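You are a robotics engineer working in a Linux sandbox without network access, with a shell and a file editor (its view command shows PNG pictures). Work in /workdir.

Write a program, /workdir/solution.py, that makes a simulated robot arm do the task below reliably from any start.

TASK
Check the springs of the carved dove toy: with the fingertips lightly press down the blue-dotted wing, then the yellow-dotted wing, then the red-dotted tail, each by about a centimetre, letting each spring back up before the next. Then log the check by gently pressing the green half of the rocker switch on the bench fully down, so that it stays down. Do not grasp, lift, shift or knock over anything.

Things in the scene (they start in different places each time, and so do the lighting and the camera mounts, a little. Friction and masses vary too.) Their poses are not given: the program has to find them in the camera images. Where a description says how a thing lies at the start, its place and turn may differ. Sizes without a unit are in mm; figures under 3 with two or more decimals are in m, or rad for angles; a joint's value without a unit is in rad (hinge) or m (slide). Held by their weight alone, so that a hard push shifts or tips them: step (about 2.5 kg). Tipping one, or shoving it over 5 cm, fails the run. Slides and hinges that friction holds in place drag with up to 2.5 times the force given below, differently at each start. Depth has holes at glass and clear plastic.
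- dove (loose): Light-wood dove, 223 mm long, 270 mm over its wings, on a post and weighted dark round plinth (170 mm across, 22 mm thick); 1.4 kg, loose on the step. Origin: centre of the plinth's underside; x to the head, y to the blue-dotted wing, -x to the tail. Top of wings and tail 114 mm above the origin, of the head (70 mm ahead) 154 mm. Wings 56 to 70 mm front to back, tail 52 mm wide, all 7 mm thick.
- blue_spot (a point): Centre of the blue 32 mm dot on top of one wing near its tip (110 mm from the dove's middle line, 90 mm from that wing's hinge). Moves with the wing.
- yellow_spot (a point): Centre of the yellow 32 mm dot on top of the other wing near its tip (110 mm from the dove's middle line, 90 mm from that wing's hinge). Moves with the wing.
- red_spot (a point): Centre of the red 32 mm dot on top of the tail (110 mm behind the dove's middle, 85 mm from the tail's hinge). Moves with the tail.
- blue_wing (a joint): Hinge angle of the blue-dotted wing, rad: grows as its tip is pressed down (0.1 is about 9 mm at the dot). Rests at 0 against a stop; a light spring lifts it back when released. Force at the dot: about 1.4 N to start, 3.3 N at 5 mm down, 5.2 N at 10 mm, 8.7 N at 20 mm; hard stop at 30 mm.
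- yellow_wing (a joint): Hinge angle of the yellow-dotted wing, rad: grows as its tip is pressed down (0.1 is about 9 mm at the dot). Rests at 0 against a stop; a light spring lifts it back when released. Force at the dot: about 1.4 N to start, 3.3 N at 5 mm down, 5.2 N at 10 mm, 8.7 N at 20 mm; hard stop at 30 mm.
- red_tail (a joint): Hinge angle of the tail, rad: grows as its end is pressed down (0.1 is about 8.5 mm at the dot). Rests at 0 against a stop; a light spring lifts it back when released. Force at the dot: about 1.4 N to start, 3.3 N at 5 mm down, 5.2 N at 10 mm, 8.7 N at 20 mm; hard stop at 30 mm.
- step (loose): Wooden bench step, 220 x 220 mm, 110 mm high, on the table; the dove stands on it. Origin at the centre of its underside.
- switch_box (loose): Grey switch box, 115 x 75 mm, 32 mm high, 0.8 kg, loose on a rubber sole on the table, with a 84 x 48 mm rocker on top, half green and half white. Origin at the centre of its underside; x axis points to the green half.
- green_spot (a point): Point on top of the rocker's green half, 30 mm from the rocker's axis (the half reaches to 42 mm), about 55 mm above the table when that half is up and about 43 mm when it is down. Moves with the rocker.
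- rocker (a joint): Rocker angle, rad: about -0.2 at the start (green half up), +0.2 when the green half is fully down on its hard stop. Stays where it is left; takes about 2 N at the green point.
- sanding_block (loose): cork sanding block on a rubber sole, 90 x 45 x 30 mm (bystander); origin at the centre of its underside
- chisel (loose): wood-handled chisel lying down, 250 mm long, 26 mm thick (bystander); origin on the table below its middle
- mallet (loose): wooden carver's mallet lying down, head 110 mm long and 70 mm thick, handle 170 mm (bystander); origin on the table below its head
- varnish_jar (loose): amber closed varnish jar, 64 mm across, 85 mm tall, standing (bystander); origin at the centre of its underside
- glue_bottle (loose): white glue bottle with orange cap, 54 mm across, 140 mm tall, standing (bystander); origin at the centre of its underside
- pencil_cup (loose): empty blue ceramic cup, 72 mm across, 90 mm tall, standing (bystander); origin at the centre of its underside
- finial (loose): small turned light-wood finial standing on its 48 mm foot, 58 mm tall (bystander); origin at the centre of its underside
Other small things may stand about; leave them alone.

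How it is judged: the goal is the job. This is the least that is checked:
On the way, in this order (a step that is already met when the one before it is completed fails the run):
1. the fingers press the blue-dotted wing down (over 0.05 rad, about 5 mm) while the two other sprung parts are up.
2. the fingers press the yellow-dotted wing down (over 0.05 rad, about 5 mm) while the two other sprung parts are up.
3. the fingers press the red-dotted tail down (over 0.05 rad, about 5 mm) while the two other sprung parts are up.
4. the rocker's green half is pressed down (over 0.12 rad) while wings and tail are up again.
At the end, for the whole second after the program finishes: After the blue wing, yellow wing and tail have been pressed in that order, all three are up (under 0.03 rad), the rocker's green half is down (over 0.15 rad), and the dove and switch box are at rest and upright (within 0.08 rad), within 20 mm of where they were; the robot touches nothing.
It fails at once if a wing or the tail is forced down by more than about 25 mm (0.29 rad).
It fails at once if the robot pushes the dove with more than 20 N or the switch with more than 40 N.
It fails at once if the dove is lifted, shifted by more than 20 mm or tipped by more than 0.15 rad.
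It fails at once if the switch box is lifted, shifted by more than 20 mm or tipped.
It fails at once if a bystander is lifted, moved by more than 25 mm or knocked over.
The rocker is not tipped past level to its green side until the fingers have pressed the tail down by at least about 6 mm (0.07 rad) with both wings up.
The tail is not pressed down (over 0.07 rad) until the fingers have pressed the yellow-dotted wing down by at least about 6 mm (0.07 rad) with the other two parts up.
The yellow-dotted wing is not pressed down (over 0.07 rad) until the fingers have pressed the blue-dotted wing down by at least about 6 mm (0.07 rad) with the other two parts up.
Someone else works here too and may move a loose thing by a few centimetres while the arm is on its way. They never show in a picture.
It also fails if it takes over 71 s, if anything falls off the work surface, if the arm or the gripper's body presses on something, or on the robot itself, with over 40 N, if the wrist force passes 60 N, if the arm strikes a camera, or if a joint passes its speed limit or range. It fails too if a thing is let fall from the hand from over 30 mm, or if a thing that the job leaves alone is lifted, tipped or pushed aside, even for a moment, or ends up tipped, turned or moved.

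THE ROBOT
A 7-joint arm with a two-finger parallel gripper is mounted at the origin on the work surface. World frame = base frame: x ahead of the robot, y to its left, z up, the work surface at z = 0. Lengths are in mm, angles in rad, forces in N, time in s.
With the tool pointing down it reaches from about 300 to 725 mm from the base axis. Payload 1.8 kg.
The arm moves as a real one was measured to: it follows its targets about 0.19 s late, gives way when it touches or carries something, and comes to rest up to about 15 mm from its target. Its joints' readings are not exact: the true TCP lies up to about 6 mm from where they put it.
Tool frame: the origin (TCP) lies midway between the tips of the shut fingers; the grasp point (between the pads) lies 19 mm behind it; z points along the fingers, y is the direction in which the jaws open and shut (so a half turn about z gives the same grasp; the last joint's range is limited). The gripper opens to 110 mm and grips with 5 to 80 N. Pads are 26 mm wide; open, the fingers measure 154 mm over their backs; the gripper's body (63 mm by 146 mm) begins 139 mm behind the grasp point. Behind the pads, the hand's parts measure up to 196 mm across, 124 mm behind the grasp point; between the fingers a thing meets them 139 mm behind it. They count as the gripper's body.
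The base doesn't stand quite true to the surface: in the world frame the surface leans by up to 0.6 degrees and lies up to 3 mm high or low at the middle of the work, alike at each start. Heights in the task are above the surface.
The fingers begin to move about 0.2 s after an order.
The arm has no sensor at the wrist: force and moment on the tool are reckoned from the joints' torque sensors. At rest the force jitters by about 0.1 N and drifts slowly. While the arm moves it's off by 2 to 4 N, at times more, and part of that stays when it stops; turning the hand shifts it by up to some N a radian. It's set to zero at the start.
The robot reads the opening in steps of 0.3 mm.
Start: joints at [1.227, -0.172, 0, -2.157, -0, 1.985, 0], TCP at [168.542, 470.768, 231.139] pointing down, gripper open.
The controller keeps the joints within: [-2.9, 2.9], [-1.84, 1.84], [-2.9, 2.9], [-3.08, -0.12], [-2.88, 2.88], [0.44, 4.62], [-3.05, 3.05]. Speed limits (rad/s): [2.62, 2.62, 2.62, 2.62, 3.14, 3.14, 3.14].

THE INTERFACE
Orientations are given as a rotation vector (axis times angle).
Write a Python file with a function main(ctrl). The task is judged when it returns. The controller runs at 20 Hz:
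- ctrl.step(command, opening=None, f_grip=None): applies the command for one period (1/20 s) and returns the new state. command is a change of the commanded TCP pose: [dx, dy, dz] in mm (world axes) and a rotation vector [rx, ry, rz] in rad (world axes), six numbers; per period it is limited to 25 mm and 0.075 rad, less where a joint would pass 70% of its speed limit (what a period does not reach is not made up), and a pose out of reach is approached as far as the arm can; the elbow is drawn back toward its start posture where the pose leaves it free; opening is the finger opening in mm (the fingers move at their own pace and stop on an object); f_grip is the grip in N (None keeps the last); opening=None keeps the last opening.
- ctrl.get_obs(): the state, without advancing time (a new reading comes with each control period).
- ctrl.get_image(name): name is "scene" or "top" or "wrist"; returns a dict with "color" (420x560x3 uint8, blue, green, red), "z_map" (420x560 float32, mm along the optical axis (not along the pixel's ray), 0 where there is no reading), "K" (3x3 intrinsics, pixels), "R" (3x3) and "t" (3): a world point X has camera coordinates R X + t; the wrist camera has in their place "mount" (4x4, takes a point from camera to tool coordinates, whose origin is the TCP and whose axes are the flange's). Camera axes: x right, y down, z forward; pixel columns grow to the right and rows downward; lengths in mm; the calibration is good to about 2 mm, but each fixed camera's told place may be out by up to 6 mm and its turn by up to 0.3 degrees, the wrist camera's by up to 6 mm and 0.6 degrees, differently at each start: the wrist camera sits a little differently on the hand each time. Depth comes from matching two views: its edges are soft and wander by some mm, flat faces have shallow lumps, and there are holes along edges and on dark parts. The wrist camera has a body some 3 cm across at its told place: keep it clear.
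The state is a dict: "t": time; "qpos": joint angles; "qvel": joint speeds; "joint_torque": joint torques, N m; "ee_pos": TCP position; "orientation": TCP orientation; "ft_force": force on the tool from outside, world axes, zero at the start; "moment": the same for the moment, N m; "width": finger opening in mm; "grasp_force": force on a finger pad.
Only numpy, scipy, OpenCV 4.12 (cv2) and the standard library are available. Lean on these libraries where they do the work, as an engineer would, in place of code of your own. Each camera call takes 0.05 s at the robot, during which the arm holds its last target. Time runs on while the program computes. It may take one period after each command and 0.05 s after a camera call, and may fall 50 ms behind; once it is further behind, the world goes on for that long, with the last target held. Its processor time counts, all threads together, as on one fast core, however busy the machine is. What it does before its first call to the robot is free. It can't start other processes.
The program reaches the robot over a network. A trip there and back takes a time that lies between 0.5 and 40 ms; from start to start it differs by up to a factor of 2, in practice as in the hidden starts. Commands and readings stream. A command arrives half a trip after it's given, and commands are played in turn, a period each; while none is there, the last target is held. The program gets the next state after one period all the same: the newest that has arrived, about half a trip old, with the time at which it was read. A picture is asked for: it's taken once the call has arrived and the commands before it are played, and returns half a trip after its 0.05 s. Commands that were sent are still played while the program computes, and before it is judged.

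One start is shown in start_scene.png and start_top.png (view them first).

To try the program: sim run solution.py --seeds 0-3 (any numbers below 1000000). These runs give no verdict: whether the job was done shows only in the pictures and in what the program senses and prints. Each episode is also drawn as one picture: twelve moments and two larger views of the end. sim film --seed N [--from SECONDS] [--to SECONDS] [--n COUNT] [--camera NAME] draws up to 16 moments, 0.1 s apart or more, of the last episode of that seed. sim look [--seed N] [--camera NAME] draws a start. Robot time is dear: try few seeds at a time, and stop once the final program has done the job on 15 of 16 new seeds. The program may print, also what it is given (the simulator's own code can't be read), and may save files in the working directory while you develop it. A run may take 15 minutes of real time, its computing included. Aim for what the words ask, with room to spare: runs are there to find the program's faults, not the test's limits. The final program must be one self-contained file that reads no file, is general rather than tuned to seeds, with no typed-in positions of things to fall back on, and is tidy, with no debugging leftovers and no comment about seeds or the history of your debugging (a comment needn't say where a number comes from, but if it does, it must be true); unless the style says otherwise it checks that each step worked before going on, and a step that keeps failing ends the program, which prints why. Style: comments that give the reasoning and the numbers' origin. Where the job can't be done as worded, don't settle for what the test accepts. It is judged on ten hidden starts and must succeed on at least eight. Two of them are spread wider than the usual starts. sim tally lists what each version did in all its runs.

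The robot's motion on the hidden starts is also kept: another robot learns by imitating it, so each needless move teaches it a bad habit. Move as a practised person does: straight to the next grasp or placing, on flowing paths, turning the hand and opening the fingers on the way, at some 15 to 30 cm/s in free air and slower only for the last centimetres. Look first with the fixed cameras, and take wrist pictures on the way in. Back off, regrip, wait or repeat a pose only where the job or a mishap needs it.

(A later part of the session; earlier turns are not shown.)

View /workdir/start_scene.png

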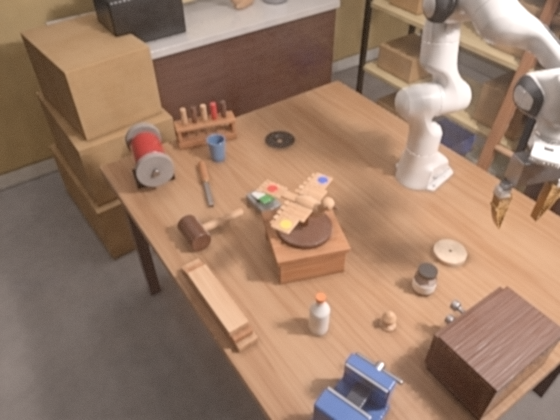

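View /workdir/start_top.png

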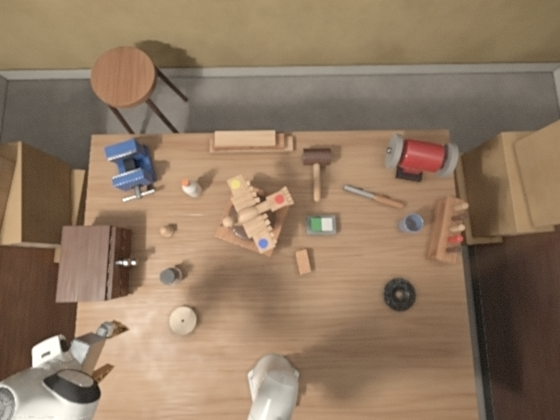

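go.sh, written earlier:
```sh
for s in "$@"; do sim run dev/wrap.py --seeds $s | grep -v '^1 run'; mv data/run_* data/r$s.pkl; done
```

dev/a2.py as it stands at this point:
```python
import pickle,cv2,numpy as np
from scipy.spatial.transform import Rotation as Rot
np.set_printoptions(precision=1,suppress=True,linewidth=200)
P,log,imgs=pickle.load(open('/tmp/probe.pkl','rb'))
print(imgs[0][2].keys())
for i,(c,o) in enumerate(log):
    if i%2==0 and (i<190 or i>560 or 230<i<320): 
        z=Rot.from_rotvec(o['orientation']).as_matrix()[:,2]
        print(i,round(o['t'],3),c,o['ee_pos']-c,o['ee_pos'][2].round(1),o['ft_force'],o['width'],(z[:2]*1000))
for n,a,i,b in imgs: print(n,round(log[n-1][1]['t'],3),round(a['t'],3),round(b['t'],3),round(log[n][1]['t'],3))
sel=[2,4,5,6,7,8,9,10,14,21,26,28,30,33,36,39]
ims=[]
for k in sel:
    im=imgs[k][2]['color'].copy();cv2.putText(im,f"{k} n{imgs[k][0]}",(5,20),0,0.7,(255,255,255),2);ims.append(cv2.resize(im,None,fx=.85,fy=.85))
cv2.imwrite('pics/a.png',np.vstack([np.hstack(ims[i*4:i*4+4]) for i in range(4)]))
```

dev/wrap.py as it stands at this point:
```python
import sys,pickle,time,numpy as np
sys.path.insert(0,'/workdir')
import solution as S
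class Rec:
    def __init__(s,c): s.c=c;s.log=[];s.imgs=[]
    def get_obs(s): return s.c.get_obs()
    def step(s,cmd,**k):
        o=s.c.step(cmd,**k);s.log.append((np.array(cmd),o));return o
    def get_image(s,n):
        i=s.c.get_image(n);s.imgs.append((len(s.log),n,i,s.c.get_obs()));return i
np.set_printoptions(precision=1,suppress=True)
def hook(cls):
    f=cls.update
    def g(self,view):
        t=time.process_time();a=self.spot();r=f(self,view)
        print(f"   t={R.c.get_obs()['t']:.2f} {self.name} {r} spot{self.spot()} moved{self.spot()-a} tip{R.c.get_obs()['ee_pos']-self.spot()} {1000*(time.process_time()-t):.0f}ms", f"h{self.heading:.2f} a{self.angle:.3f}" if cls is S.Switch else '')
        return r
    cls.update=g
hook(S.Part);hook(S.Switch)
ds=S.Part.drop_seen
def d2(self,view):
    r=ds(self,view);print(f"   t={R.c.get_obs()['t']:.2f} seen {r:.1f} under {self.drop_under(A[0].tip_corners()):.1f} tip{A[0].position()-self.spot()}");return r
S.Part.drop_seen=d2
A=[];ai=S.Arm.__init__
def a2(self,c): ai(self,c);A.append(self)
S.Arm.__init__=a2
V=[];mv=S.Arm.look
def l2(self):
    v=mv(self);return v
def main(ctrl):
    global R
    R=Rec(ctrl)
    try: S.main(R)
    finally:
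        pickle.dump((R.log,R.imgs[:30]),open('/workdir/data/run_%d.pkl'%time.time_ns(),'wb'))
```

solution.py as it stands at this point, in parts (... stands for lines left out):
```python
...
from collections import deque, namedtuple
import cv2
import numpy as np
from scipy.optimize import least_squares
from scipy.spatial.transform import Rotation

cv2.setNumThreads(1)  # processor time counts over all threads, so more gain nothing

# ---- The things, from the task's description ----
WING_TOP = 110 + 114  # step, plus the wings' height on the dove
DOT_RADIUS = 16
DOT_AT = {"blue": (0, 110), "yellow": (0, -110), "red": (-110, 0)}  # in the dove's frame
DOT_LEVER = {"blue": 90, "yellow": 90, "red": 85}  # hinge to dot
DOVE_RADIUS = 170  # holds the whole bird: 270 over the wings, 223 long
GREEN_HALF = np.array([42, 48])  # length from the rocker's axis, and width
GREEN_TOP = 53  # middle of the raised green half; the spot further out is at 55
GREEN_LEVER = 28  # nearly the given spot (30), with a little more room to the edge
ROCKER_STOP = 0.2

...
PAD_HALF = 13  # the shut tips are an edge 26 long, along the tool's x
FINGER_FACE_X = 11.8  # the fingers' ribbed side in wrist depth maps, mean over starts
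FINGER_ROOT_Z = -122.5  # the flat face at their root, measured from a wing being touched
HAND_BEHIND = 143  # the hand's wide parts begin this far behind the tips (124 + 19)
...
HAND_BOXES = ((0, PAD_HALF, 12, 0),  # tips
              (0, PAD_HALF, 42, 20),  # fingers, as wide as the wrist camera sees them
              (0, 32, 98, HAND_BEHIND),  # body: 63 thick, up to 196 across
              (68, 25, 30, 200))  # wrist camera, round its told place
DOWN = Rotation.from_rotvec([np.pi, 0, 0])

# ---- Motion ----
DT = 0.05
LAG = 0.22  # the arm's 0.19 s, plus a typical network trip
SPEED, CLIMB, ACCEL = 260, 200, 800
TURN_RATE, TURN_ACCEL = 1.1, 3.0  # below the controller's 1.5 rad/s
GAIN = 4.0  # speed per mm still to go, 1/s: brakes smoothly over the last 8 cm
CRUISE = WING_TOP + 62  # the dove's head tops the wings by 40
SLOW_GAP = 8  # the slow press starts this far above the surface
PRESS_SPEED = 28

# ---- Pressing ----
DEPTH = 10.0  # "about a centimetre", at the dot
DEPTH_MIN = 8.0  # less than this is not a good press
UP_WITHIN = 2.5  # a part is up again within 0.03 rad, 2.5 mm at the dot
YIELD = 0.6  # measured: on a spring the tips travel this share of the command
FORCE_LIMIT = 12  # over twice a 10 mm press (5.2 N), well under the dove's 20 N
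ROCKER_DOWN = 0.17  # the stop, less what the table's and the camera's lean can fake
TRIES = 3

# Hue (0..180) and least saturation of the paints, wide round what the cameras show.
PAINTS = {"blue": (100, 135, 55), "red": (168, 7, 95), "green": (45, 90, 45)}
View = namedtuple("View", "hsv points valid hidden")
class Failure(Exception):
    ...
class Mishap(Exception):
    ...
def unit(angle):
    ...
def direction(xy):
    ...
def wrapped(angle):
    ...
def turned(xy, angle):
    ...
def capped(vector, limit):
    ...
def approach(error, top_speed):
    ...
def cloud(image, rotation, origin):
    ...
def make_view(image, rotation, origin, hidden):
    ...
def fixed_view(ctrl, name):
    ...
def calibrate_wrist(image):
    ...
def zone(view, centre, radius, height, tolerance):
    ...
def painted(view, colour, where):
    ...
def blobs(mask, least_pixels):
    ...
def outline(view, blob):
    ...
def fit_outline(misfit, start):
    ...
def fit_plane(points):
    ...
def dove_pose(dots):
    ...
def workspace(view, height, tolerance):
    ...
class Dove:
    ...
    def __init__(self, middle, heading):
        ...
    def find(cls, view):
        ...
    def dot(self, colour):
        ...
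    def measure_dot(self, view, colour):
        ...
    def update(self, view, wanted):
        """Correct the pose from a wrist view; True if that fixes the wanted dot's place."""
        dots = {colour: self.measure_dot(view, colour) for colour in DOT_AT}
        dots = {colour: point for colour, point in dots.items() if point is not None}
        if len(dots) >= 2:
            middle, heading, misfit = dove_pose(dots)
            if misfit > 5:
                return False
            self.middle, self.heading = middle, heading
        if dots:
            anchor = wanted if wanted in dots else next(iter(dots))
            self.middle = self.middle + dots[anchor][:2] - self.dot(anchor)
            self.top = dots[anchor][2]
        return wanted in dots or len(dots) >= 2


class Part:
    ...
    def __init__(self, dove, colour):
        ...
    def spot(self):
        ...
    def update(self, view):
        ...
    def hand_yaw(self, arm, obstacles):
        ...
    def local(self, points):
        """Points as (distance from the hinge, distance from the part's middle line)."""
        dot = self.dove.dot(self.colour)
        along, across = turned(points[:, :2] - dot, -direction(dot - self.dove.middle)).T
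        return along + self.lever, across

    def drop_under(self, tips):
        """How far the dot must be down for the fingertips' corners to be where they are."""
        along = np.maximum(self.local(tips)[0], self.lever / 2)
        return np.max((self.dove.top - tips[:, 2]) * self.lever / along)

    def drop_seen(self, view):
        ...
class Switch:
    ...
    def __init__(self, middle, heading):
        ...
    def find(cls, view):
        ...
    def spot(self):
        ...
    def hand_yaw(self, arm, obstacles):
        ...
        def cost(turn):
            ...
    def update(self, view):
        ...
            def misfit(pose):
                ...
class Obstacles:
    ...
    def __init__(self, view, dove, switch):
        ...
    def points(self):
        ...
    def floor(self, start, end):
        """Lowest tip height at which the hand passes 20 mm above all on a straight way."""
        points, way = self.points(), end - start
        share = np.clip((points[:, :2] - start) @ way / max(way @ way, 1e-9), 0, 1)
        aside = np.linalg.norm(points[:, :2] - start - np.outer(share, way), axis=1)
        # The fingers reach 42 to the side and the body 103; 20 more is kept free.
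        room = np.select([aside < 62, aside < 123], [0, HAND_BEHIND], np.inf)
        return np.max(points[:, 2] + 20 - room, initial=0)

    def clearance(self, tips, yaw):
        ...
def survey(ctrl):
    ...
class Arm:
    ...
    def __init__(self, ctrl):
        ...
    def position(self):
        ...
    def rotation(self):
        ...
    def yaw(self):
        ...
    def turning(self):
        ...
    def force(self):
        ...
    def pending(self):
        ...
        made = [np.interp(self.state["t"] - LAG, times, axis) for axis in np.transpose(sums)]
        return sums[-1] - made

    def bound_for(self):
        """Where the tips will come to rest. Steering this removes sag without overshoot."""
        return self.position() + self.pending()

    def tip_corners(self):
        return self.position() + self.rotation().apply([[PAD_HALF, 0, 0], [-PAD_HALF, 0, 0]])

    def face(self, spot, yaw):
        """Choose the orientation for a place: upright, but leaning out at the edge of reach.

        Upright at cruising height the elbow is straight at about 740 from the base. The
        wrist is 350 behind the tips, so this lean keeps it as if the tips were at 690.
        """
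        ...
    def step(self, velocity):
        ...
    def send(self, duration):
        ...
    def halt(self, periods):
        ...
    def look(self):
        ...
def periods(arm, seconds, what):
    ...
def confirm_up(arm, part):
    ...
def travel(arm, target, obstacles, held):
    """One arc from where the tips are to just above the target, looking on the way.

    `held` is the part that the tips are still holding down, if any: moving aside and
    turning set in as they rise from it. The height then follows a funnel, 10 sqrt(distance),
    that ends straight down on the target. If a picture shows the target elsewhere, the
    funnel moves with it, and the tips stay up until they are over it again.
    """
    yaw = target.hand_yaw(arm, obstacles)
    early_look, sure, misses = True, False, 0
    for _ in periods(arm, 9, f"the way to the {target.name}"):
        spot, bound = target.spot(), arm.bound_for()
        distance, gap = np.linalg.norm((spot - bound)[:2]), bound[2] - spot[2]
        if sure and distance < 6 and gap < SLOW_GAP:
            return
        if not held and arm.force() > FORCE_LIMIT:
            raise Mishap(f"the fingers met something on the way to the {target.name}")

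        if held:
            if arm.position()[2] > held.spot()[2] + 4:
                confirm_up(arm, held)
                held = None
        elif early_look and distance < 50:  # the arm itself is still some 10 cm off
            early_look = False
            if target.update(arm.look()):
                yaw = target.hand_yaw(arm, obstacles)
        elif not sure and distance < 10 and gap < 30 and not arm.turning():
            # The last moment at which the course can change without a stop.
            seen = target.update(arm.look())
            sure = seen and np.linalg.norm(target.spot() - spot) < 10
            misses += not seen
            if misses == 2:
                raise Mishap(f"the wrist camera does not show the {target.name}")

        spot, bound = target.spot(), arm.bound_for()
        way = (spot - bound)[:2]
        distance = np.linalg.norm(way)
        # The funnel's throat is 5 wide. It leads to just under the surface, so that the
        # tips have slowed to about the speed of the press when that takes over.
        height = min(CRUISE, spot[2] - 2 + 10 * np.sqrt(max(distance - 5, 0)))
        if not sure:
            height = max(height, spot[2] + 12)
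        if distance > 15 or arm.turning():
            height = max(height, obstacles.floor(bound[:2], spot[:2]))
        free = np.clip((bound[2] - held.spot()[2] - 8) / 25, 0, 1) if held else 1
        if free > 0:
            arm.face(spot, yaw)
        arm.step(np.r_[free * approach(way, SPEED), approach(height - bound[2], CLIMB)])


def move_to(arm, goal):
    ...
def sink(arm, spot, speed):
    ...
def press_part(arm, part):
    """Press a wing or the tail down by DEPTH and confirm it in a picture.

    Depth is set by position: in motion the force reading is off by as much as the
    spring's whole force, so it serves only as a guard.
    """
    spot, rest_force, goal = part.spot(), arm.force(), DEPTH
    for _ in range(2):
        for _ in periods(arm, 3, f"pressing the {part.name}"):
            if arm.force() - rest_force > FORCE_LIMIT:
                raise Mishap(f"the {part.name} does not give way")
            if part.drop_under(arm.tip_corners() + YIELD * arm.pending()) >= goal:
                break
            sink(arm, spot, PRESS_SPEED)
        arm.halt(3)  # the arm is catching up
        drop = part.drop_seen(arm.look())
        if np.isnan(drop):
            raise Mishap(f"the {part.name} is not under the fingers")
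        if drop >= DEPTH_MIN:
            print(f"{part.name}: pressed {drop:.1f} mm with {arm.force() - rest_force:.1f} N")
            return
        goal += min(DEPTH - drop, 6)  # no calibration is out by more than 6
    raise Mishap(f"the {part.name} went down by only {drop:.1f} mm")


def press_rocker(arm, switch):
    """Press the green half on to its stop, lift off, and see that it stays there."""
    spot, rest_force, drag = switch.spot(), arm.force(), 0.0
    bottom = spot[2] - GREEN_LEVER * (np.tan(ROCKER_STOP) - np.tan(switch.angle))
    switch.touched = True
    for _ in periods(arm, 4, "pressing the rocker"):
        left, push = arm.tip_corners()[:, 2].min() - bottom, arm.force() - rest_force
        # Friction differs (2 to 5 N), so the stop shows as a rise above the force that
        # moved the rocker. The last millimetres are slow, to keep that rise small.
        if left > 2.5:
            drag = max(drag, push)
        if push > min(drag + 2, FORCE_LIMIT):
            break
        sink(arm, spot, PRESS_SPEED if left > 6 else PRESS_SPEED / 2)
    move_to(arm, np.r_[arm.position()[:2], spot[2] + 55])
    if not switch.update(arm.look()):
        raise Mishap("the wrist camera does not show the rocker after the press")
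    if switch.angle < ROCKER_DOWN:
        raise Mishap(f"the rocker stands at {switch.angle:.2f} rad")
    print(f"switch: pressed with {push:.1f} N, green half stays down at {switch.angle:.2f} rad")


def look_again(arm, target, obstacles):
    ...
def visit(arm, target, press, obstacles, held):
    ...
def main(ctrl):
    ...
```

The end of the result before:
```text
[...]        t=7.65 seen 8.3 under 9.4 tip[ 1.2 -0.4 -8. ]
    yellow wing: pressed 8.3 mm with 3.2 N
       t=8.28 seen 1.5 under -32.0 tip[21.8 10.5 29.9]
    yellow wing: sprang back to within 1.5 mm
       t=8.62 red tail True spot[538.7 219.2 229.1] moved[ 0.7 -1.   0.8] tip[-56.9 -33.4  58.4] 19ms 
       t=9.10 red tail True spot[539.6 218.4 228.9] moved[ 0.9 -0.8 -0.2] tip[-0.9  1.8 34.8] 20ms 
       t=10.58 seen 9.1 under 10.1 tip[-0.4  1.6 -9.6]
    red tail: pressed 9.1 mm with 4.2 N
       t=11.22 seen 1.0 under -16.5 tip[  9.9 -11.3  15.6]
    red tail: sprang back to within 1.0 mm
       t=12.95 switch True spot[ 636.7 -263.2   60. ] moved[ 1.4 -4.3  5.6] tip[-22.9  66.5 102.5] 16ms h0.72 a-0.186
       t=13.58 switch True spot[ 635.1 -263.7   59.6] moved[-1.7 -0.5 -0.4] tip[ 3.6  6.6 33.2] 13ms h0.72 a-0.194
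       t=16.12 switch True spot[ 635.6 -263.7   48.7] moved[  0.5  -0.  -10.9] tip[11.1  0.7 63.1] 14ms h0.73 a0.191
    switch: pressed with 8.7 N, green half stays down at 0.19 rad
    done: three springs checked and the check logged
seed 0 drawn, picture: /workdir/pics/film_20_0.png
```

```bash
cd /workdir; cat > dev/plot.py <<'E'
import pickle,cv2,numpy as np,sys
from scipy.spatial.transform import Rotation as Rot
log,imgs=pickle.load(open(f'data/r{sys.argv[1]}.pkl','rb'))
t=np.array([o['t'] for c,o in log]);p=np.array([o['ee_pos'] for c,o in log]);f=np.array([o['ft_force'] for c,o in log]);c=np.cumsum([c[:3] for c,o in log],0)+p[0]
v=np.diff(p,axis=0)/np.diff(t)[:,None];tm=(t[1:]+t[:-1])/2
W=1800;X=lambda t:(t*(W-40)/log[-1][1]['t']+35).astype(int)
def panel(series,lo,hi,step,H=300):
    im=np.full((H,W,3),255,np.uint8);Y=lambda y:((hi-np.asarray(y))/(hi-lo)*H).astype(int)
    for y in np.arange(lo,hi,step): cv2.line(im,(0,int(Y(y))),(W,int(Y(y))),(225,)*3);cv2.putText(im,str(y),(0,int(Y(y))),0,.4,(0,0,0))
    for s in range(int(t[-1])+1): cv2.putText(im,str(s),(int(X(np.array(s))),12),0,.4,(0,0,0))
    for n,_,_,o in imgs: x=int(X(np.array(o['t']-.05)));cv2.line(im,(x,0),(x,H),(150,220,150))
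    for tt,y,col in series: cv2.polylines(im,[np.c_[X(tt),Y(y)].astype(np.int32)],False,col,1,cv2.LINE_AA)
    return im
xy=np.full((400,W,3),255,np.uint8)
cv2.polylines(xy,[np.c_[(500-p[:,1])*.6+20,(750-p[:,0])*.6].astype(np.int32)],False,(0,0,0),1,cv2.LINE_AA)
s=np.r_[0,np.cumsum(np.linalg.norm(np.diff(p[:,:2],axis=0),axis=1))]
cv2.polylines(xy,[np.c_[s*.75+620,(320-p[:,2])*.75+50].astype(np.int32)],False,(0,0,0),1,cv2.LINE_AA)
cv2.imwrite('pics/a.png',np.vstack([panel([(t,p[:,2],(0,0,0)),(t,c[:,2],(0,0,255))],0,320,20,400),panel([(tm,np.linalg.norm(v,axis=1),(0,0,0)),(tm,v[:,2],(255,0,0))],-250,400,50),panel([(t,f[:,2],(0,0,0))],-6,14,2,200),xy]))
E
python3 dev/plot.py 0
```

View /workdir/pics/a.png

View /workdir/pics/film_20_0.png

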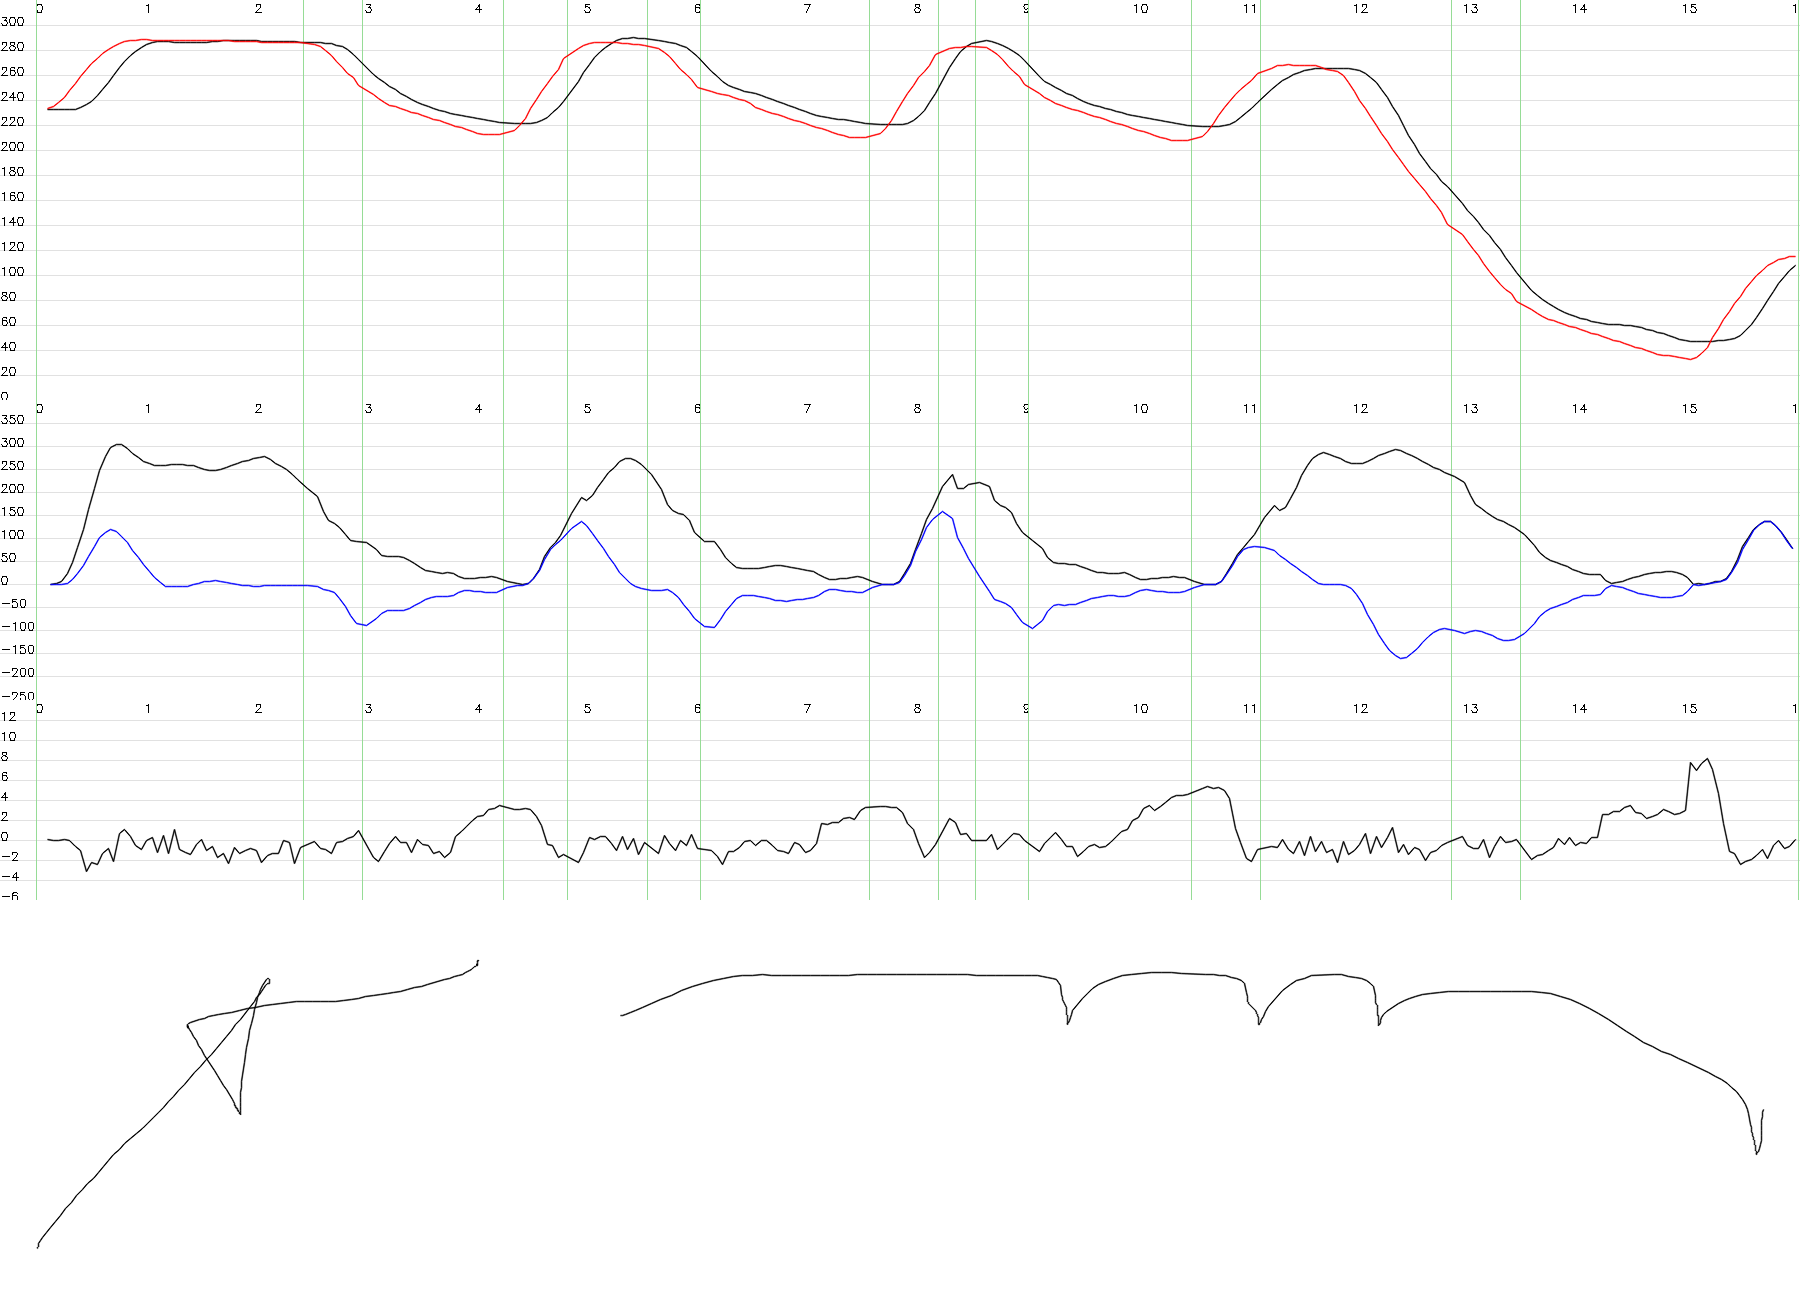

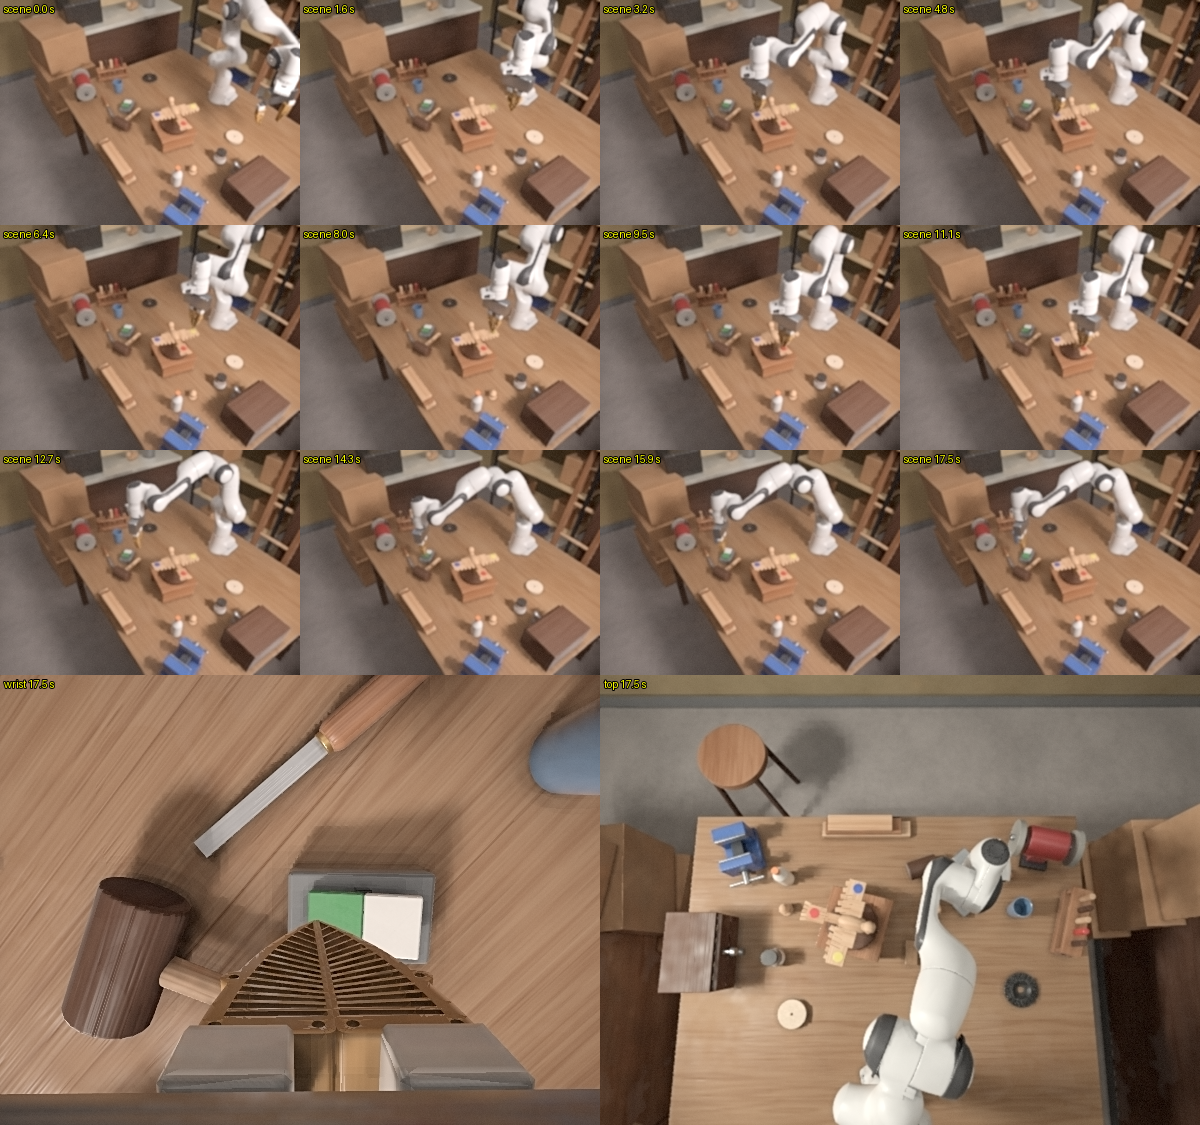

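```bash
cd /workdir; cat > dev/a6.py <<'E'
import pickle,cv2,numpy as np,sys,time
sys.path.insert(0,'.')
import solution as S
from scipy.spatial.transform import Rotation as Rot
np.set_printoptions(precision=1,suppress=True,linewidth=220)
P,log,imgs=pickle.load(open('/tmp/probe.pkl','rb'))
cam,hid=S.calibrate_wrist(imgs[6][2])
def view(im,o):
    R=Rot.from_rotvec(o['orientation']);return S.make_view(im,R.as_matrix()@im['mount'][:3,:3],o['ee_pos']+R.apply(cam),hid)
def prof(part,v):
    p=v.points[S.zone(v,part.spot(),100,part.dove.top-10,22)];a,c=part.local(p)
    return np.array([np.median(p[m,2]) if m.sum()>8 else np.nan for r in range(10,120,10) for m in [(a>r)&(a<r+10)&(abs(c)<20)]])
d=S.Dove(np.array([509.4,112.8]),-1.84);part=S.Part(d,'blue')
v=view(imgs[10][2],imgs[10][3]);part.update(v);print(part.spot(),prof(part,v),prof(S.Part(d,'red'),v))
for k in [15]+list(range(19,30)):
    n,a,im,b=imgs[k];o=dict(ee_pos=.6*a['ee_pos']+.4*b['ee_pos'],orientation=b['orientation']);v=view(im,o)
    tips=o['ee_pos']+Rot.from_rotvec(o['orientation']).apply([[13,0,0],[-13,0,0]])
    print(k,o['ee_pos'],prof(part,v),'seen %.1f under %.1f'%(part.drop_seen(v),part.drop_under(tips)),part.local(tips)[0],b['ft_force'][2].round(1))
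log,imgs=pickle.load(open('data/r0.pkl','rb'))
for k,col in((3,'blue'),(7,'yellow'),(11,'red')):
    n,_,im,b=imgs[k];v=view(im,b);part=S.Part(d,col)
    tips=b['ee_pos']+Rot.from_rotvec(b['orientation']).apply([[13,0,0],[-13,0,0]])
    print(col,log[n-1][1]['ee_pos'],b['ee_pos'],min(o['ee_pos'][2] for c,o in log[n:n+6]).round(1),prof(part,v),part.local(tips)[0])
print([(round(log[n-1][1]['t'],3),round(b['t']-log[n-1][1]['t'],3)) for n,_,_,b in imgs[1:]])
E
python3 dev/a6.py
```

```text
[614.7  81.7 229.6] [  nan   nan   nan   nan   nan   nan 227.9 228.9 229.4 228.7 228.1] [226.4 226.7 226.9 226.7 226.9 227.  227.7 227.8 227.5 226.6 225.2]
15 [613.6  90.3 249.2] [  nan   nan   nan   nan   nan   nan   nan 227.7 229.2 228.7 228.2] seen 0.7 under -18.0 [98.1 75.2] -1.2
19 [613.6  91.3 238.2] [  nan   nan   nan   nan   nan   nan   nan   nan 228.8 228.6 228. ] seen 0.8 under -7.9 [97.9 75.1] -1.0
20 [613.4  91.3 234.6] [  nan   nan   nan   nan   nan   nan   nan   nan 228.8 228.6 228. ] seen 0.8 under -4.6 [97.7 74.9] -0.9
21 [613.2  91.3 231.1] [  nan   nan   nan   nan   nan   nan   nan   nan 228.6 228.6 228. ] seen 0.8 under -1.4 [97.5 74.6] -0.4
22 [613.   91.3 228.4] [  nan   nan   nan   nan   nan   nan   nan   nan 228.1 228.3 227.7] seen 1.1 under 1.4 [97.3 74.5] 1.9
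23 [613.   91.3 226.7] [  nan   nan   nan   nan   nan   nan   nan   nan 226.3 226.4 225.6] seen 2.7 under 3.3 [97.3 74.5] 2.6
24 [613.   91.3 224.6] [  nan   nan   nan   nan   nan   nan   nan   nan 224.2 223.8 223. ] seen 4.9 under 5.9 [97.3 74.5] 3.9
25 [613.   91.4 222.6] [  nan   nan   nan   nan   nan   nan   nan   nan 221.6 221.4 220.3] seen 7.0 under 8.3 [97.3 74.4] 4.6
26 [612.9  91.4 220.6] [  nan   nan   nan   nan   nan   nan   nan   nan 219.1 218.9 217.7] seen 9.1 under 10.8 [97.2 74.3] 6.0
27 [612.8  91.5 218.6] [  nan   nan   nan   nan   nan   nan   nan   nan 217.2 216.3 214.9] seen 11.4 under 13.3 [97.1 74.2] 7.5
28 [612.7  91.5 217.2] [  nan   nan   nan   nan   nan   nan   nan   nan 215.6 214.5 213.1] seen 12.9 under 15.0 [96.9 74.1] 8.1
29 [612.7  91.5 217.2] [  nan   nan   nan   nan   nan   nan   nan   nan 215.6 214.5 213.1] seen 12.9 under 14.9 [96.9 74.1] 7.6
blue [616.8  84.2 222. ] [616.7  84.3 221.1] 220.8 [  nan   nan   nan   nan   nan   nan   nan   nan 220.1 219.7 218.9] [102.9  79.6]
yellow [405.3 140.5 221. ] [405.3 140.5 220.2] 220.1 [226.1 225.3 224.4 223.5 222.5 221.7 221.2 220.9   nan   nan   nan] [76. 99.]
red [539.2 220.1 220. ] [539.2 220.  219.2] 219.1 [224.5 214.9 222.  218.5 222.1 221.5 220.3 220.1 218.9 217.8 215.1] [95.5 83.2]
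[(2.417, 0.083), (2.95, 0.083), (4.233, 0.083), (4.817, 0.083), (5.55, 0.083), (6.033, 0.083), (7.567, 0.083), (8.2, 0.083), (8.533, 0.083), (9.017, 0.083), (10.5, 0.083), (11.133, 0.083), (12.867, 0.083), (13.5, 0.083), (16.033, 0.083)]
```

```bash
cd /workdir; cat > dev/a7.py <<'E'
import pickle,numpy as np,sys
from scipy.signal import lfilter
np.set_printoptions(precision=1,suppress=True,linewidth=220)
log,imgs=pickle.load(open(f'data/r{sys.argv[1]}.pkl','rb'))
t=np.array([o['t'] for c,o in log]);p=np.array([o['ee_pos'] for c,o in log]);c=np.cumsum([c[:3] for c,o in log],0)+p[0]
tt=np.arange(0,t[-1],.005);res=[]
for d in np.arange(.08,.3,.02):
  for tau in (0.001,.04,.08,.12):
    ci=np.array([np.interp(tt-d,t,x) for x in c.T])-p[0][:,None];a=np.exp(-.005/tau)
    y=lfilter([1-a],[1,-a],ci);y=np.array([np.interp(t,tt,x) for x in y]).T+p[0];e=p-y
    res.append((np.sqrt((e[:,:2]**2).mean()),np.sqrt(((e[6:,:2]-e[:-6,:2])**2).mean()),d,tau))
for r in sorted(res,key=lambda r:r[1])[:6]:print(np.round(r,2).tolist())
y=np.array([np.interp(t-.22,t,x) for x in c.T]).T
for i in range(len(t)):
    if 2.2<t[i]<3.7 or 5.3<t[i]<7.1: print(round(t[i],2),p[i],(p-y)[i],(p+c-y)[i])
E
python3 dev/a7.py 0
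```

```text
[6.23, 3.48, 0.18, 0.08]
[6.25, 3.51, 0.22, 0.04]
[5.59, 3.54, 0.2, 0.04]
[5.6, 3.54, 0.16, 0.08]
[6.38, 3.56, 0.26, 0.0]
[6.26, 3.58, 0.14, 0.12]
2.22 [513.2 163.4 286.7] [-1.9 -6.3  0.2] [554.8 130.5 286.3]
2.27 [523.2 155.4 286.6] [-1.6 -6.4  0.2] [563.5 123.8 286.3]
2.32 [533.  147.7 286.5] [-1.5 -6.4  0.2] [571.5 117.8 286.2]
2.37 [542.3 140.2 286.4] [-1.7 -6.4  0.2] [578.4 112.2 286.2]
2.42 [551.2 133.1 286.3] [-1.9 -6.5  0.2] [590.2 102.8 286. ]
2.55 [573.  115.7 286.1] [-1.8 -6.9  0.1] [600.   95.2 284.9]
2.6 [580.5 109.9 285.9] [-2.7 -6.3  0. ] [603.6  92.6 282.8]
2.65 [586.8 105.1 285.4] [-6.3 -3.5 -0.3] [603.4  93.  279.2]
2.7 [592.5 101.2 284.8] [-4.2 -4.8 -0.5] [607.9  90.1 275.5]
2.75 [598.   97.6 284. ] [-2.4 -5.6 -1. ] [611.2  88.2 269.9]
2.8 [603.1  94.4 282.5] [-1.4 -5.8 -1.1] [612.8  87.4 264.7]
2.85 [607.1  91.5 280.1] [-1.2 -6.  -0.7] [613.9  86.4 260.8]
2.9 [609.6  89.1 276.8] [-1.6 -6.4 -0.6] [614.2  85.4 257.4]
2.95 [610.6  87.4 272.6] [-2.4 -6.8 -0.3] [614.4  83.9 251.5]
3.08 [610.5  85.1 260.7] [-4.8 -7.1  0. ] [612.9  83.1 244.2]
3.13 [611.   84.8 257. ] [-5.  -6.7  0.6] [613.   83.3 241.6]
3.18 [611.7  84.6 253.9] [-5.2 -6.1  2.8] [613.2  83.7 241.1]
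3.23 [612.9  84.6 251.1] [-4.3 -5.9  2.9] [614.5  83.5 238.7]
3.28 [614.2  84.6 248.3] [-3.3 -5.7  3. ] [615.6  83.5 237.4]
3.33 [615.3  84.6 245.5] [-2.6 -5.5  3.2] [616.1  83.4 236.2]
3.38 [616.1  84.6 242.7] [-2.2 -5.3  3.3] [616.3  83.3 235. ]
3.43 [616.6  84.4 240.2] [-2.1 -5.1  3.3] [616.2  83.2 233.6]
3.48 [616.8  84.3 237.9] [-2.  -5.   2.9] [616.1  83.1 231.7]
3.53 [616.9  84.1 236. ] [-1.8 -4.8  2.4] [616.   83.  229.9]
3.58 [616.9  84.  234.4] [-1.6 -4.7  2.3] [616.   83.  228.3]
3.63 [616.9  83.9 233.1] [-1.5 -4.5  2.3] [616.2  83.1 226.9]
3.68 [616.8  83.9 231.8] [-1.3 -4.3  2.4] [616.3  83.3 225.6]
5.35 [531.7 116.8 288.9] [22.1  5.8  2.6] [479.5 125.8 288.2]
5.4 [518.4 119.5 289.5] [21.   6.3  3.4] [467.7 128.  288.5]
5.45 [505.  122.  289.7] [19.7  6.7  3.6] [456.5 129.8 288.2]
5.5 [491.8 124.3 289.5] [18.4  7.   3.5] [446.3 131.4 287.7]
5.55 [479.  126.3 289.1] [17.1  7.1  3.4] [430.  133.8 286.8]
5.68 [447.6 130.5 287.4] [13.2  7.   2.9] [414.  135.7 283.9]
5.73 [437.3 131.5 286.8] [13.4  6.5  2.8] [408.7 136.2 281.2]
5.78 [428.7 132.1 286.3] [17.   5.3  3.1] [408.3 136.  277.5]
5.83 [420.8 132.4 285.4] [13.6  4.8  3.1] [402.6 136.2 272.6]
5.88 [413.2 132.5 284. ] [10.5  4.2  2.6] [399.2 136.2 267. ]
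5.93 [405.9 132.4 281.8] [8.4 3.1 2.4] [398.4 135.6 262.9]
5.98 [399.7 132.2 278.8] [6.8 1.9 2.8] [397.9 135.3 259.5]
6.03 [395.4 132.2 275.1] [5.5 1.1 3.7] [398.5 135.7 253.7]
6.17 [392.3 132.7 263.2] [ 2.  -0.1  3.7] [397.4 136.3 250.3]
6.22 [392.2 132.7 258.5] [ 0.6 -0.9  3.7] [397.4 136.4 249.1]
6.27 [392.  132.7 254.8] [-1.3 -2.1  5.1] [396.9 136.2 249.5]
6.32 [392.4 132.8 251.9] [-1.8 -2.6  3.5] [397.7 136.5 247. ]
6.37 [393.1 133.2 249.8] [-2.  -2.9  2.7] [398.6 136.9 244.6]
6.42 [394.1 133.7 248.3] [-2.2 -3.3  2.4] [399.4 137.3 243. ]
6.47 [395.2 134.3 247.2] [-2.4 -3.5  2.4] [400.2 137.7 241.6]
6.52 [396.4 135.  246. ] [-2.5 -3.8  2.2] [400.8 138.1 239.1]
6.57 [397.5 135.6 244.8] [-2.6 -3.9  2.3] [401.4 138.5 236.6]
6.62 [398.6 136.3 243.6] [-2.6 -4.   2.4] [401.9 139.  234.7]
6.67 [399.6 136.9 242.2] [-2.5 -4.   2.4] [402.5 139.3 233.3]
6.72 [400.7 137.6 240.7] [-2.3 -4.1  2.9] [403.  139.6 232.4]
6.77 [401.8 138.2 239. ] [-2.  -4.1  3.6] [403.6 139.8 231.8]
6.82 [402.7 138.7 237.3] [-1.7 -4.   4.1] [404.  140.1 230.9]
6.87 [403.4 139.1 235.5] [-1.4 -4.   4. ] [404.3 140.2 229.3]
6.92 [403.9 139.5 233.8] [-1.3 -4.   3.7] [404.4 140.4 227.6]
6.97 [404.4 139.8 232.1] [-1.1 -4.   3.4] [404.6 140.4 226. ]
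7.02 [404.7 140.  230.6] [-0.9 -4.   3.3] [404.7 140.4 224.4]
7.07 [404.9 140.2 229.1] [-0.8 -4.   3.2] [404.9 140.4 222.9]
```

```bash
cd /workdir; python3 - <<'E'
s=open('solution.py').read()
def rep(a,b):
    global s
    assert s.count(a)==1,a
    s=s.replace(a,b)
rep('''LAG = 0.22  # the arm's 0.19 s, plus a typical network trip''','''LAG = 0.26  # measured from sending a command to reading its effect; 0.19 is the arm's''')
rep('''DEPTH = 10.0  # "about a centimetre", at the dot
DEPTH_MIN = 8.0 ''','''DEPTH = 10.5  # "about a centimetre", at the dot
DEPTH_MIN = 8.5 ''')
rep('''YIELD = 0.6  # measured: on a spring the tips travel this share of the command''','''YIELD = 0.5  # the arm (0.8 N/mm) gives way too: about half a command reaches the spring''')
rep('''DOT_RADIUS = 16
''','''DOT_RADIUS = 16
DOT_PROUD = 0.8  # not given: in the depth maps the dots stand this far above the wood
''')
rep("self.top = dots[anchor][2]","self.top = dots[anchor][2] - DOT_PROUD")
rep('''        """How far the dot must be down for the fingertips' corners to be where they are."""
        along = np.maximum(self.local(tips)[0], self.lever / 2)
        return np.max((self.dove.top - tips[:, 2]) * self.lever / along)
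''','''        """How far the dot must be down for the fingertips to be where they are."""
        along = max(self.local(tips)[0], self.lever / 2)
        return (self.dove.top - tips[2]) * self.lever / along
''')
rep("turned(points[:, :2] - dot,","turned(points[..., :2] - dot,")
rep('''    def tip_corners(self):
        return self.position() + self.rotation().apply([[PAD_HALF, 0, 0], [-PAD_HALF, 0, 0]])

''','')
rep("arm.tip_corners() + YIELD","arm.position() + YIELD")
rep("arm.tip_corners()[:, 2].min() - bottom","arm.position()[2] - bottom")
rep('''passes 20 mm above all on a straight way."""''','''clears everything on a straight way."""''')
rep('''        # The fingers reach 42 to the side and the body 103; 20 more is kept free.
''','''        # The fingers reach 42 to the side and the body 103; 20 more is kept free. The
        # 28 overhead covers the errors of the camera (6), the joints (6) and the path.
''')
rep("points[:, 2] + 20 - room","points[:, 2] + 28 - room")
rep('''        free = np.clip((bound[2] - held.spot()[2] - 8) / 25, 0, 1) if held else 1
''','''        free = 1
        if held:
            height = max(height, held.spot()[2] + 40)
            free = np.clip((bound[2] - held.spot()[2] - 8) / 25, 0, 1)
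''')
open('solution.py','w').write(s)
E
sed -i 's/A\[0\].tip_corners()/A[0].position()/' dev/wrap.py; sh dev/go.sh 6 8 12 13
```

```text
seed 6: ran (22.03 s, 0.05 s of it while the program computed)
  peaks (forces smoothed over 0.04 s; joint_speed as a share of its limit): {'wrist_N': 9.9, 'joint_speed': 0.52}
  printed:
       t=2.75 blue wing True spot[650.    1.4 229.6] moved[8.  0.1 5.6] tip[-63.7  49.8  56.4] 19ms 
       t=3.33 blue wing True spot[647.4   0.7 229.1] moved[-2.6 -0.7 -0.5] tip[-8.2  8.4 37.2] 22ms 
       t=5.02 seen 10.6 under 10.7 tip[  2.3   3.5 -11.1]
    blue wing: pressed 10.6 mm with 5.6 N
       t=5.65 seen -0.0 under -33.6 tip[-2.6 -1.  32.6]
    blue wing: sprang back to within 0.0 mm
       t=6.33 yellow wing True spot[447.7 -91.7 228.5] moved[ 0.2 -0.4 -0.6] tip[ 64.   29.  174.9] 19ms 
       t=8.17 yellow wing True spot[446.6 -90.  228. ] moved[-1.1  1.7 -0.6] tip[-3.9 -1.1 42.7] 22ms 
       t=9.85 seen 11.4 under 11.0 tip[ -1.1  -1.3 -11.2]
    yellow wing: pressed 11.4 mm with 5.3 N
       t=10.48 seen 0.2 under -38.1 tip[ 9.1  8.9 33.1]
    yellow wing: sprang back to within 0.2 mm
       t=10.87 red tail True spot[502.3  55.8 227.5] moved[ 1.6 -0.1 -0.4] tip[-27.1 -65.8 107.8] 24ms 
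       t=12.40 red tail True spot[504.   56.6 227.9] moved[1.7 0.8 0.4] tip[-2.  -0.1 39.7] 25ms 
       t=14.13 seen 10.4 under 10.6 tip[ -2.9  -0.2 -10.7]
    red tail: pressed 10.4 mm with 5.9 N
       t=14.77 seen 0.1 under -37.3 tip[  1.6 -12.9  31.9]
    red tail: sprang back to within 0.1 mm
       t=15.70 switch True spot[ 491.9 -255.8   59.8] moved[ 3.5 -7.7  5.3] tip[ -6.9  80.8 377. ] 10ms h-0.30 a-0.194
       t=17.98 switch True spot[ 490.3 -251.    58.4] moved[-1.6  4.8 -1.3] tip[-2.5 -4.6 43.1] 16ms h-0.30 a-0.193
       t=20.67 switch True spot[ 491.4 -250.6   47.2] moved[  1.1   0.4 -11.3] tip[ 4.2 -1.2 60.2] 15ms h-0.28 a0.193
    switch: pressed with 9.7 N, green half stays down at 0.19 rad
    done: three springs checked and the check logged
seed 6 drawn, picture: /workdir/pics/film_21_6.png
seed 8: ran (20.56 s, 0.05 s of it while the program computed)
  peaks (forces smoothed over 0.04 s; joint_speed as a share of its limit): {'wrist_N': 11.5, 'joint_speed': 0.49}
  printed:
       t=2.19 blue wing True spot[658.3 280.  230.1] moved[6.1 1.5 6.1] tip[-75.9  20.2  56.4] 23ms 
       t=2.73 blue wing True spot[656.4 279.1 228.6] moved[-1.9 -0.9 -1.5] tip[-12.9   5.6  39.3] 16ms 
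       t=4.56 seen 10.7 under 10.4 tip[  0.1   4.3 -10.8]
    blue wing: pressed 10.7 mm with 5.9 N
       t=5.19 seen -1.1 under -25.2 tip[-6.2 -2.8 23.3]
    blue wing: sprang back to within 1.1 mm
       t=5.88 yellow wing True spot[485.6 136.2 228.3] moved[-0.9 -3.1 -0.2] tip[51.5 44.5 64.5] 23ms 
       t=6.35 yellow wing True spot[487.7 138.6 228. ] moved[ 2.1  2.4 -0.3] tip[-1.1  6.1 37.6] 24ms 
       t=7.88 seen 10.6 under 10.3 tip[ -2.3  -1.  -10.6]
    yellow wing: pressed 10.6 mm with 6.5 N
       t=8.51 seen -1.2 under -29.1 tip[ 4.5 16.2 24.6]
    yellow wing: sprang back to within 1.2 mm
       t=8.89 red tail True spot[502.3 296.6 227.2] moved[ 0.9  3.  -0.9] tip[ -7.  -64.6  54.5] 22ms 
       t=9.32 red tail True spot[502.4 295.1 226.9] moved[ 0.1 -1.5 -0.3] tip[ -3.5 -10.8  39.7] 26ms 
       t=11.05 seen 9.0 under 9.8 tip[ 1.1  0.1 -9.8]
    red tail: pressed 9.0 mm with 7.0 N
       t=11.62 seen -1.1 under -25.6 tip[ 4.2 -8.3 22.9]
    red tail: sprang back to within 1.1 mm
       t=13.95 switch True spot[ 396.8 -343.6   60.4] moved[ -1.4 -10.8   6. ] tip[ 29.9  81.7 501.8] 11ms h-1.50 a-0.183
       t=16.33 switch True spot[ 400.3 -332.9   57.2] moved[ 3.5 10.7 -3.2] tip[-6.  -9.5 45.7] 12ms h-1.54 a-0.189
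       t=16.52 switch True spot[ 400.5 -332.7   57.5] moved[0.2 0.2 0.3] tip[ -5.5 -10.   31.6] 13ms h-1.54 a-0.188
       t=19.20 switch True spot[ 400.8 -333.6   47.8] moved[ 0.3 -1.  -9.7] tip[ 3.1 -1.5 59.3] 22ms h-1.55 a0.185
    switch: pressed with 10.7 N, green half stays down at 0.18 rad
    done: three springs checked and the check logged
seed 8 drawn, picture: /workdir/pics/film_22_8.png
seed 12: ran (18.07 s)
  peaks (forces smoothed over 0.04 s; joint_speed as a share of its limit): {'wrist_N': 7.14, 'joint_speed': 0.48}
  printed:
       t=2.02 blue wing True spot[539.5 180.7 228.7] moved[ 6.4 -4.6  4.7] tip[-59.4  40.7  58.7] 28ms 
       t=2.62 blue wing True spot[536.7 180.7 228.4] moved[-2.8 -0.  -0.3] tip[-11.5   2.7  36.2] 21ms 
       t=4.21 seen 10.7 under 10.7 tip[  1.1   1.3 -10.7]
    blue wing: pressed 10.7 mm with 4.3 N
       t=4.85 seen 0.3 under -24.1 tip[-5.6 16.2 20.3]
    blue wing: sprang back to within 0.3 mm
       t=5.50 yellow wing True spot[364.4 320.1 226.4] moved[-0.1  2.4 -2. ] tip[ 53.  -33.3  58.1] 35ms 
       t=6.05 yellow wing True spot[365.5 320.3 226.3] moved[ 1.1  0.2 -0.1] tip[ -1.2 -14.2  37.6] 23ms 
       t=7.74 seen 10.3 under 10.9 tip[ -0.4  -0.3 -11. ]
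    yellow wing: pressed 10.3 mm with 6.7 N
       t=8.38 seen -0.6 under -28.1 tip[16.4  6.9 25.4]
    yellow wing: sprang back to within 0.6 mm
       t=8.78 red tail True spot[522.3 337.3 228.2] moved[ 2.5 -2.1  1.9] tip[-68.3  -3.5  55.1] 16ms 
       t=9.22 red tail True spot[522.7 336.4 227.1] moved[ 0.3 -0.9 -1.2] tip[-8.1  1.1 37.9] 23ms 
       t=11.03 seen 10.7 under 10.6 tip[  1.4   0.3 -10.8]
    red tail: pressed 10.7 mm with 6.3 N
       t=11.72 seen -0.2 under -18.1 tip[ 16.3 -17.2  17.5]
    red tail: sprang back to within 0.2 mm
       t=13.36 switch False spot[ 681.8 -136.3   54.4] moved[0. 0. 0.] tip[-34.9  66.3 108.7] 8ms h0.28 a-0.200
       t=14.00 switch True spot[ 685.2 -142.3   60.2] moved[ 3.4 -6.   5.8] tip[-5.5 15.6 33.5] 19ms h0.33 a-0.181
       t=16.75 switch True spot[ 685.6 -142.5   48.8] moved[  0.4  -0.1 -11.4] tip[10.3  2.8 62.5] 15ms h0.33 a0.201
    switch: pressed with 6.2 N, green half stays down at 0.20 rad
    done: three springs checked and the check logged
seed 12 drawn, picture: /workdir/pics/film_23_12.png
seed 13: ran (20.21 s)
  peaks (forces smoothed over 0.04 s; joint_speed as a share of its limit): {'wrist_N': 11.14, 'joint_speed': 0.39}
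  printed:
       t=2.35 blue wing True spot[531.7  41.  229.6] moved[ 4.1 -5.4  5.6] tip[-58.   55.4  71.3] 24ms 
       t=3.18 blue wing True spot[528.9  39.5 228.1] moved[-2.8 -1.5 -1.5] tip[ 6.2  2.1 44.8] 28ms 
       t=4.71 seen 11.3 under 10.6 tip[  1.5   0.6 -10.6]
    blue wing: pressed 11.3 mm with 4.3 N
       t=5.34 seen 0.7 under -31.9 tip[ 3.9 19.7 25.1]
    blue wing: sprang back to within 0.7 mm
       t=5.92 yellow wing True spot[501.5 259.6 226.3] moved[ 2.3  2.1 -1.7] tip[  6.6 -68.8  59.5] 22ms 
       t=6.51 yellow wing True spot[501.5 260.3 227.3] moved[-0.   0.7  0.9] tip[ -4.6 -16.3  35.8] 26ms 
       t=8.24 seen 10.0 under 10.4 tip[  1.9   0.3 -10.4]
    yellow wing: pressed 10.0 mm with 6.9 N
       t=8.88 seen 0.2 under -27.3 tip[17.9 -7.1 24.4]
    yellow wing: sprang back to within 0.2 mm
       t=9.21 red tail True spot[626.  165.3 229.6] moved[-0.2 -1.9  2.3] tip[-56.1  40.1  52. ] 22ms 
       t=9.63 red tail True spot[624.6 164.9 229.1] moved[-1.4 -0.4 -0.5] tip[-6.2  6.6 39.6] 20ms 
       t=11.37 seen 10.3 under 10.4 tip[  0.8   0.8 -10.5]
    red tail: pressed 10.3 mm with 4.2 N
       t=12.00 seen 0.6 under -32.6 tip[  1.  -13.3  32.2]
    red tail: sprang back to within 0.6 mm
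       t=13.28 switch True spot[ 473.3 -212.5   57.6] moved[  4.1 -16.2   3.2] tip[ 13.4  82.3 456.4] 13ms h1.54 a-0.144
       t=16.22 switch True spot[ 471.  -205.3   57.5] moved[-2.2  7.3 -0.1] tip[-1.4 -9.  38.8] 16ms h1.58 a-0.162
       t=18.89 switch True spot[ 471.5 -204.7   46.6] moved[  0.5   0.6 -10.9] tip[ 3.6 -1.  59.7] 14ms h1.56 a0.216
    switch: pressed with 12.5 N, green half stays down at 0.22 rad
    done: three springs checked and the check logged
seed 13 drawn, picture: /workdir/pics/film_24_13.png
```

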